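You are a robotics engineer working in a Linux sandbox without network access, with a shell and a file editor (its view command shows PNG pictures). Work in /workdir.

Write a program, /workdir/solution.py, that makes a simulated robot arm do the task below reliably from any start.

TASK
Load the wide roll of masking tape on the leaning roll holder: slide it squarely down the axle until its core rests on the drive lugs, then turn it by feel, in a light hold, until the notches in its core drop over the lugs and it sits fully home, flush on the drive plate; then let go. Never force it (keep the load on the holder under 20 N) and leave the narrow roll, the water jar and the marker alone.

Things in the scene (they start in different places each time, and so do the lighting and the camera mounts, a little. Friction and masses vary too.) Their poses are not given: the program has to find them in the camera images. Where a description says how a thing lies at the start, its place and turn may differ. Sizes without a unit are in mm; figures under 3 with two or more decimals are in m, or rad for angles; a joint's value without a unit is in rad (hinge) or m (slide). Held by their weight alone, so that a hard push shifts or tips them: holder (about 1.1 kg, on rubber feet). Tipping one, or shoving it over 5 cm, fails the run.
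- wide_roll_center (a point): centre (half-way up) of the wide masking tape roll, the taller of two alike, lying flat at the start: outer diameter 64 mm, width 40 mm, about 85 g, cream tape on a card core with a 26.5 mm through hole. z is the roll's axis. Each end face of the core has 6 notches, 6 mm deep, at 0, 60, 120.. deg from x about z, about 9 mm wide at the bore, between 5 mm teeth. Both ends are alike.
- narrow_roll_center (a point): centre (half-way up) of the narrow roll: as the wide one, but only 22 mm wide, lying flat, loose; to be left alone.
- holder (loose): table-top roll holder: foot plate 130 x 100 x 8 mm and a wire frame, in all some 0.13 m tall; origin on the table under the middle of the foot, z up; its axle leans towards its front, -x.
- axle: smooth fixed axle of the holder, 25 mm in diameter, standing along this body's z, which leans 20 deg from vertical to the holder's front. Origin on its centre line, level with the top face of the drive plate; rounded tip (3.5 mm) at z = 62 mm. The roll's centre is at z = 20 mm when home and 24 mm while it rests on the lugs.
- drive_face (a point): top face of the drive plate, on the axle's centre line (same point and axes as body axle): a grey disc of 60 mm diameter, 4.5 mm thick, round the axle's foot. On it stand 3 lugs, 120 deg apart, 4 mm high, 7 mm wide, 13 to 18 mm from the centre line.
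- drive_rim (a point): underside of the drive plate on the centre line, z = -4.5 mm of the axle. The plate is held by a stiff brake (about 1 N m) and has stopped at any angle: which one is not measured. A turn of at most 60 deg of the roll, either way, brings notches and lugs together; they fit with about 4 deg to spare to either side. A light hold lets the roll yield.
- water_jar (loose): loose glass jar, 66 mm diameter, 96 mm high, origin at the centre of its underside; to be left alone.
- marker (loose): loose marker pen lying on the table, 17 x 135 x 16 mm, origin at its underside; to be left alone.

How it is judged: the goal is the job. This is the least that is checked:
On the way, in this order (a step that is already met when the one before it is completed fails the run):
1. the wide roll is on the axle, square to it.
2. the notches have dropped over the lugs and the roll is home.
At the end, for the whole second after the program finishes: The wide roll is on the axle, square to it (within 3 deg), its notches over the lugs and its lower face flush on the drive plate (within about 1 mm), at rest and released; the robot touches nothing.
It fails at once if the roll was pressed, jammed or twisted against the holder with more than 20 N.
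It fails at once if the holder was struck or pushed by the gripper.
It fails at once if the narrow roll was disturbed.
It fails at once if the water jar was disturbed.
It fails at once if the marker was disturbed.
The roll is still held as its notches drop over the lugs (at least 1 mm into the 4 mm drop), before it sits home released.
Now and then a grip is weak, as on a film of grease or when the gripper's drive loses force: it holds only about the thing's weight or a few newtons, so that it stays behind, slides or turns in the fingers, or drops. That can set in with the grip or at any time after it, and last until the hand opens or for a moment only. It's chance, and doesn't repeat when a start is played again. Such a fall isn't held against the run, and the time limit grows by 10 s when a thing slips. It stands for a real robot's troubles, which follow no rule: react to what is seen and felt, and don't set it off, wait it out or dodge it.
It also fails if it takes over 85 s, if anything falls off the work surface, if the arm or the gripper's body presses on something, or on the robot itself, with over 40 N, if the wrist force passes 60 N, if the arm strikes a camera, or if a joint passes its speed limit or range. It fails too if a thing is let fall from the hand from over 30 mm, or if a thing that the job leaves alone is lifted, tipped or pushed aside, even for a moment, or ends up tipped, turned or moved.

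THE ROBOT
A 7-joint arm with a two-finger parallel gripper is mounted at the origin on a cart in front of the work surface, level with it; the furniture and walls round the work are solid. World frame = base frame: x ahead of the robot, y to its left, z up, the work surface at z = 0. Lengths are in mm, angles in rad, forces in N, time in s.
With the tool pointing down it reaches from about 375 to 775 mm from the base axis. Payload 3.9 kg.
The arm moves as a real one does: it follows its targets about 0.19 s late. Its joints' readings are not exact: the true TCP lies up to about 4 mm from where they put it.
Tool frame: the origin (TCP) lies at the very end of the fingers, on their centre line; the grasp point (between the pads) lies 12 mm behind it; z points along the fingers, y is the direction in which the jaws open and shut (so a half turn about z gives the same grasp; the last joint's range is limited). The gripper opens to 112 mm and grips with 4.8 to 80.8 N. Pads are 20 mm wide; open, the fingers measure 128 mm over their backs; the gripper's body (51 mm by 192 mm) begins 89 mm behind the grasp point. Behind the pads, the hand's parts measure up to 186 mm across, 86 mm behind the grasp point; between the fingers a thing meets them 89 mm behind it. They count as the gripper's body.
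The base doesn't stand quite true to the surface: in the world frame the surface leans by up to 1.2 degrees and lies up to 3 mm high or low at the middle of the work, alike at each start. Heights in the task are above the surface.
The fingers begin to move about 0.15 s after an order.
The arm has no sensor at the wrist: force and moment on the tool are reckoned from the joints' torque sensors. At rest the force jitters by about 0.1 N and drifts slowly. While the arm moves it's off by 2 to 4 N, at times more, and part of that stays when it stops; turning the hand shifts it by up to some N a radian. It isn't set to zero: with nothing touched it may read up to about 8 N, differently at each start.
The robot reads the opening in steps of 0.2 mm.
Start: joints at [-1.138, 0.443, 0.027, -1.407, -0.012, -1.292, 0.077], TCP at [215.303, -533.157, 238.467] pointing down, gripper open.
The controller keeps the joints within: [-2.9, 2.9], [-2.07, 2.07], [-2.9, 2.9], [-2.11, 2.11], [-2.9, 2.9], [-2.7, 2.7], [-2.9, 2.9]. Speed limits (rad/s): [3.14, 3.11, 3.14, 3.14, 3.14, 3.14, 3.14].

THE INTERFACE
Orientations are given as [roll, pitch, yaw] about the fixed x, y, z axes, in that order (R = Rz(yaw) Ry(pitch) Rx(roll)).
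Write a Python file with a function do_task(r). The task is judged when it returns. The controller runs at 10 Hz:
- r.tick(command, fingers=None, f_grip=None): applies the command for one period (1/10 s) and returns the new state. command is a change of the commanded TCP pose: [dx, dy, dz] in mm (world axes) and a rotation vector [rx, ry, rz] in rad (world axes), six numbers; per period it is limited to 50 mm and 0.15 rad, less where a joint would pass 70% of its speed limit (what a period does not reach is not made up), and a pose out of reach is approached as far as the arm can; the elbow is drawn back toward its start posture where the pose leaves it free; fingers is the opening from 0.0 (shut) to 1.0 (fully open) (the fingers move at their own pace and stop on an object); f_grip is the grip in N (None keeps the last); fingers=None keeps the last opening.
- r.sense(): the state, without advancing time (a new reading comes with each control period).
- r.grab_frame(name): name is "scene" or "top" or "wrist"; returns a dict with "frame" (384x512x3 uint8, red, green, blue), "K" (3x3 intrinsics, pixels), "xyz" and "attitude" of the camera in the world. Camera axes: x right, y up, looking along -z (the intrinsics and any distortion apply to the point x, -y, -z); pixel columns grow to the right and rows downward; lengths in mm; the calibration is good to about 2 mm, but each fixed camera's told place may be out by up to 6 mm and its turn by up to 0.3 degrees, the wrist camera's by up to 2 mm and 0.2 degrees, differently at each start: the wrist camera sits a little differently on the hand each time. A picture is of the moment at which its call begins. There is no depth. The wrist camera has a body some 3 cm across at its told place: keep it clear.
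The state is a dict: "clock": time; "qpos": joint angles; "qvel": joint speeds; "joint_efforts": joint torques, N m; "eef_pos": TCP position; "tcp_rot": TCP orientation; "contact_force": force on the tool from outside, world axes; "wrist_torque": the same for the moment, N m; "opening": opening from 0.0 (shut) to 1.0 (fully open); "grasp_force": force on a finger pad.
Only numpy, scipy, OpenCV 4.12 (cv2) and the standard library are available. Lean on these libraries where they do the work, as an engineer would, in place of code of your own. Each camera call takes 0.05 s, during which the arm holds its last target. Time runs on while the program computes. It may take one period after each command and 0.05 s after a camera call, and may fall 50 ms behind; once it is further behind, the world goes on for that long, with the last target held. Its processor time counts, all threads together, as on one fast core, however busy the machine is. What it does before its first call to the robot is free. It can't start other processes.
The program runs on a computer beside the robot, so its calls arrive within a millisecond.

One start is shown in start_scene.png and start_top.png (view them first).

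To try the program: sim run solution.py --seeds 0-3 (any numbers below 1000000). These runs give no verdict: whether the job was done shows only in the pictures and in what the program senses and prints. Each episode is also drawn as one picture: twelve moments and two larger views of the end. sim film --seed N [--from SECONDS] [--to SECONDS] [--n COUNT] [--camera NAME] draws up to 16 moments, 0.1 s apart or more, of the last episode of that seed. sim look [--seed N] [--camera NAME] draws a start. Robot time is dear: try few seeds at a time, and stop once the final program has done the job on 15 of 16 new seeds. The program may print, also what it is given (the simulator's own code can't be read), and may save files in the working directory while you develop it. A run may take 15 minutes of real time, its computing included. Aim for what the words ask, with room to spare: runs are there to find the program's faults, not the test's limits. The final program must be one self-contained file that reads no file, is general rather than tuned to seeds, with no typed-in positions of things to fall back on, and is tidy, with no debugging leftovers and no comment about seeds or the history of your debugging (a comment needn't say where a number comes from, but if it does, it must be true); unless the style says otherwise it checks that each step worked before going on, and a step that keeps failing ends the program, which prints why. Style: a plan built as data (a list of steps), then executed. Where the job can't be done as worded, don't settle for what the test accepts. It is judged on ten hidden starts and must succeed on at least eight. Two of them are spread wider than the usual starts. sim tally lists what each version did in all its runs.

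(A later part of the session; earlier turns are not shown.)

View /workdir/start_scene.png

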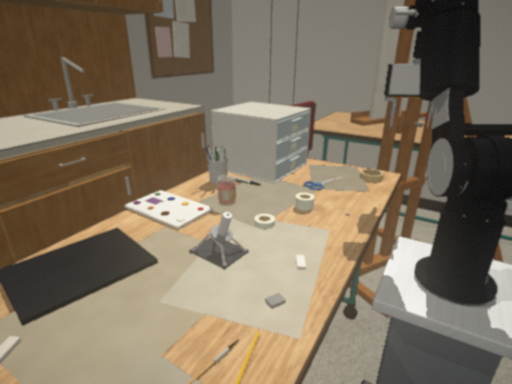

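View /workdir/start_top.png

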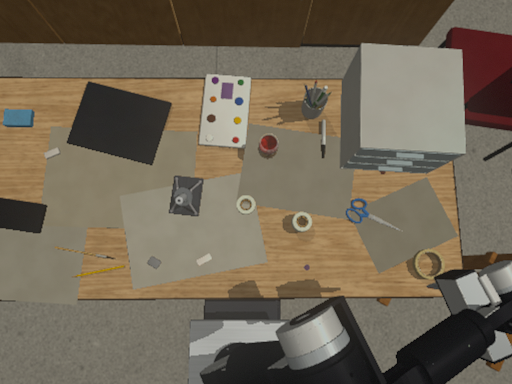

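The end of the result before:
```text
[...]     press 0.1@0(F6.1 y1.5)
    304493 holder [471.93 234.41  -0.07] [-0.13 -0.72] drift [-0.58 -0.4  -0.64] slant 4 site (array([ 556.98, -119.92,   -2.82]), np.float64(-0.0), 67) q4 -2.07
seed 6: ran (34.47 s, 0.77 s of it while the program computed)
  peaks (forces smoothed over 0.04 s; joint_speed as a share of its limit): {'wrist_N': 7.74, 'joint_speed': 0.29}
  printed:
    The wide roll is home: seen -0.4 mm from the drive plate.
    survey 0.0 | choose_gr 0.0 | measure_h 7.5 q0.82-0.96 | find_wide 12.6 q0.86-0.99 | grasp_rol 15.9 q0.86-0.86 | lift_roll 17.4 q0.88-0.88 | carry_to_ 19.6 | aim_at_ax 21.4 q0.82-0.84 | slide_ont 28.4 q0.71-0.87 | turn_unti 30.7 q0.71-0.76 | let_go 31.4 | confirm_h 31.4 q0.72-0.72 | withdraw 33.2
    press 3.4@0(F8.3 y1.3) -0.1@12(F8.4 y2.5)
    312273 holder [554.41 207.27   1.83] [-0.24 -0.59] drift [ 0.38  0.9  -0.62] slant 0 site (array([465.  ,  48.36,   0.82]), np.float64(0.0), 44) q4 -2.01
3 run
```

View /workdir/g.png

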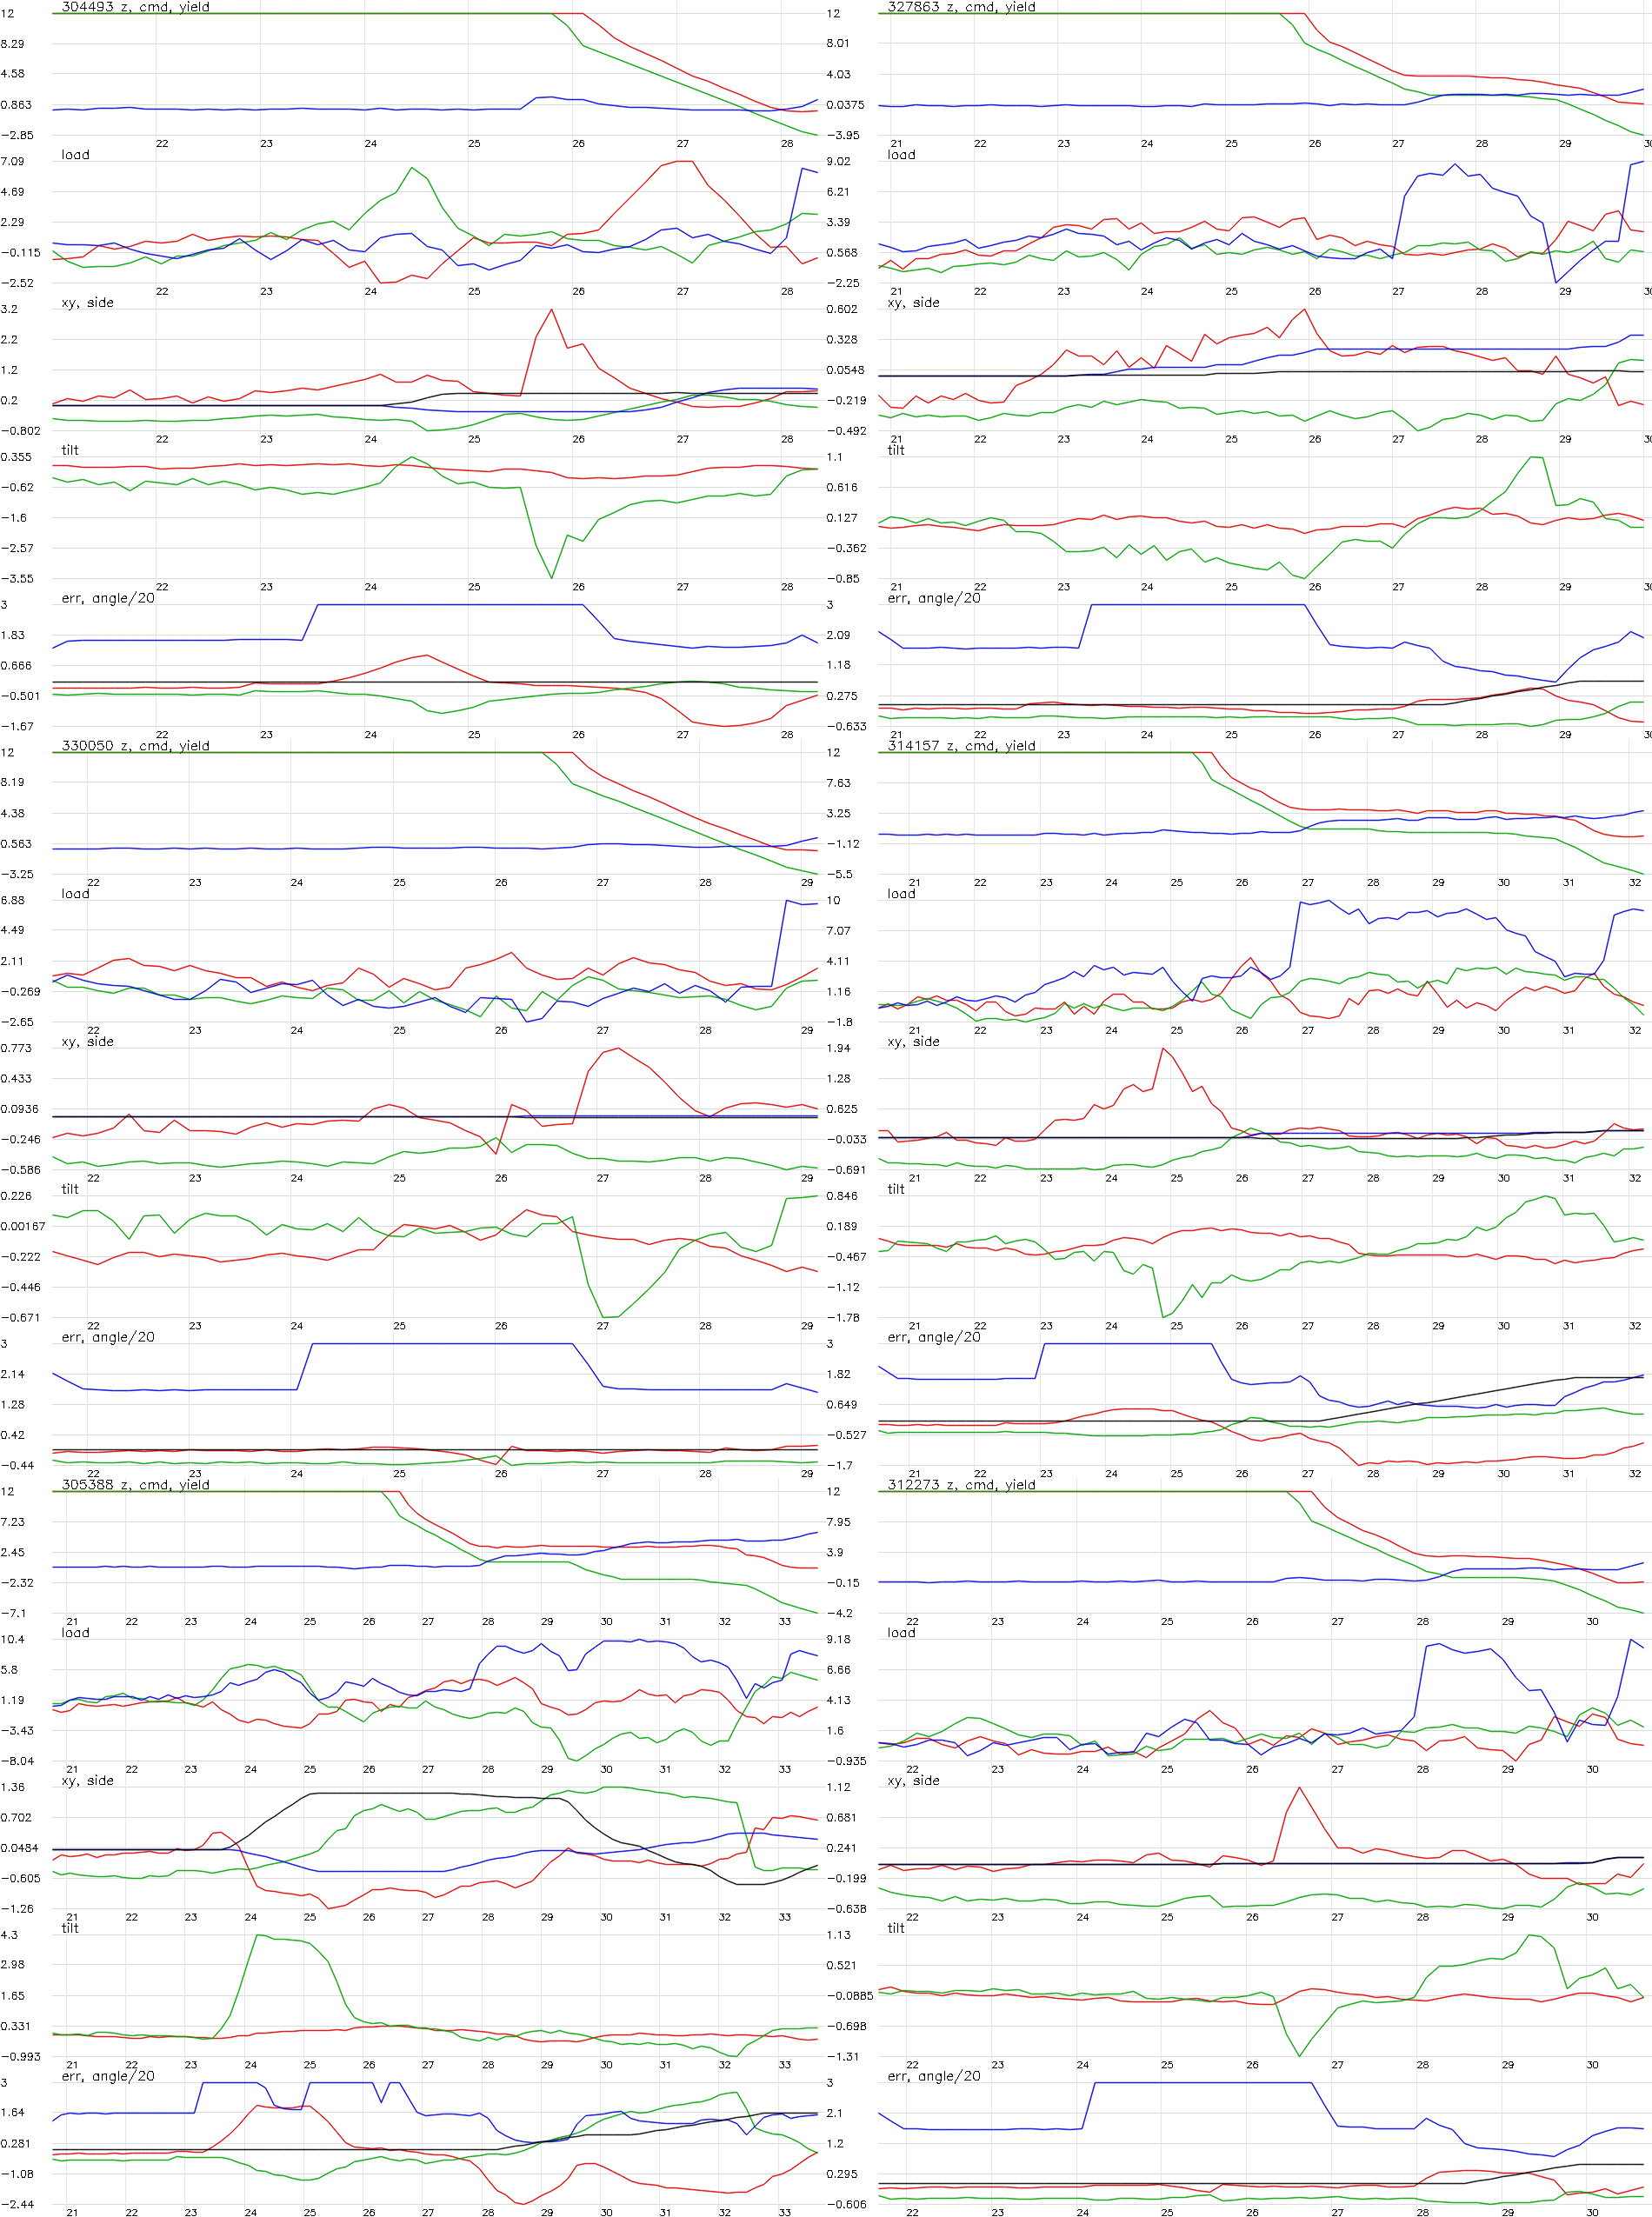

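```bash
cd /workdir; cp $(ls -t pics/film_*_2.png | head -1) m.png; sim film --seed 2 --from 26 --to 36 --n 8 --camera wrist; cp $(ls -t pics/*.png | head -1) g.png; sim tally
```

View /workdir/m.png

View /workdir/g.png

```text
picture: /workdir/pics/part_0_2.png
version 1, p0.py: 2 runs, on seeds 0-1; peak wrist force 0 N, highest fall 0 mm, largest shift of a thing to be left alone 0 mm
version 2, p1.py: 4 runs, on seeds 0-1,15,20; peak wrist force 1 N, highest fall 0 mm, largest shift of a thing to be left alone 0 mm
version 3, p2.py: 2 runs, on seeds 0,20; peak wrist force 8 N, highest fall 0 mm, largest shift of a thing to be left alone 0 mm
version 4, dbg.py: 2 runs, on seeds 0,20; peak wrist force 17 N, highest fall 0 mm, largest shift of a thing to be left alone 0 mm
version 5, dbg.py: 2 runs, on seeds 0,11; peak wrist force 12 N, highest fall 0 mm, largest shift of a thing to be left alone 0 mm
version 6, dbg.py: 4 runs, on seeds 0-3; peak wrist force 16 N, highest fall 0 mm, largest shift of a thing to be left alone 0 mm
version 7, dbg.py: 6 runs, on seeds 1-2,4-6,11; peak wrist force 9 N, highest fall 0 mm, largest shift of a thing to be left alone 0 mm
The program as it stands hasn't run.
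```

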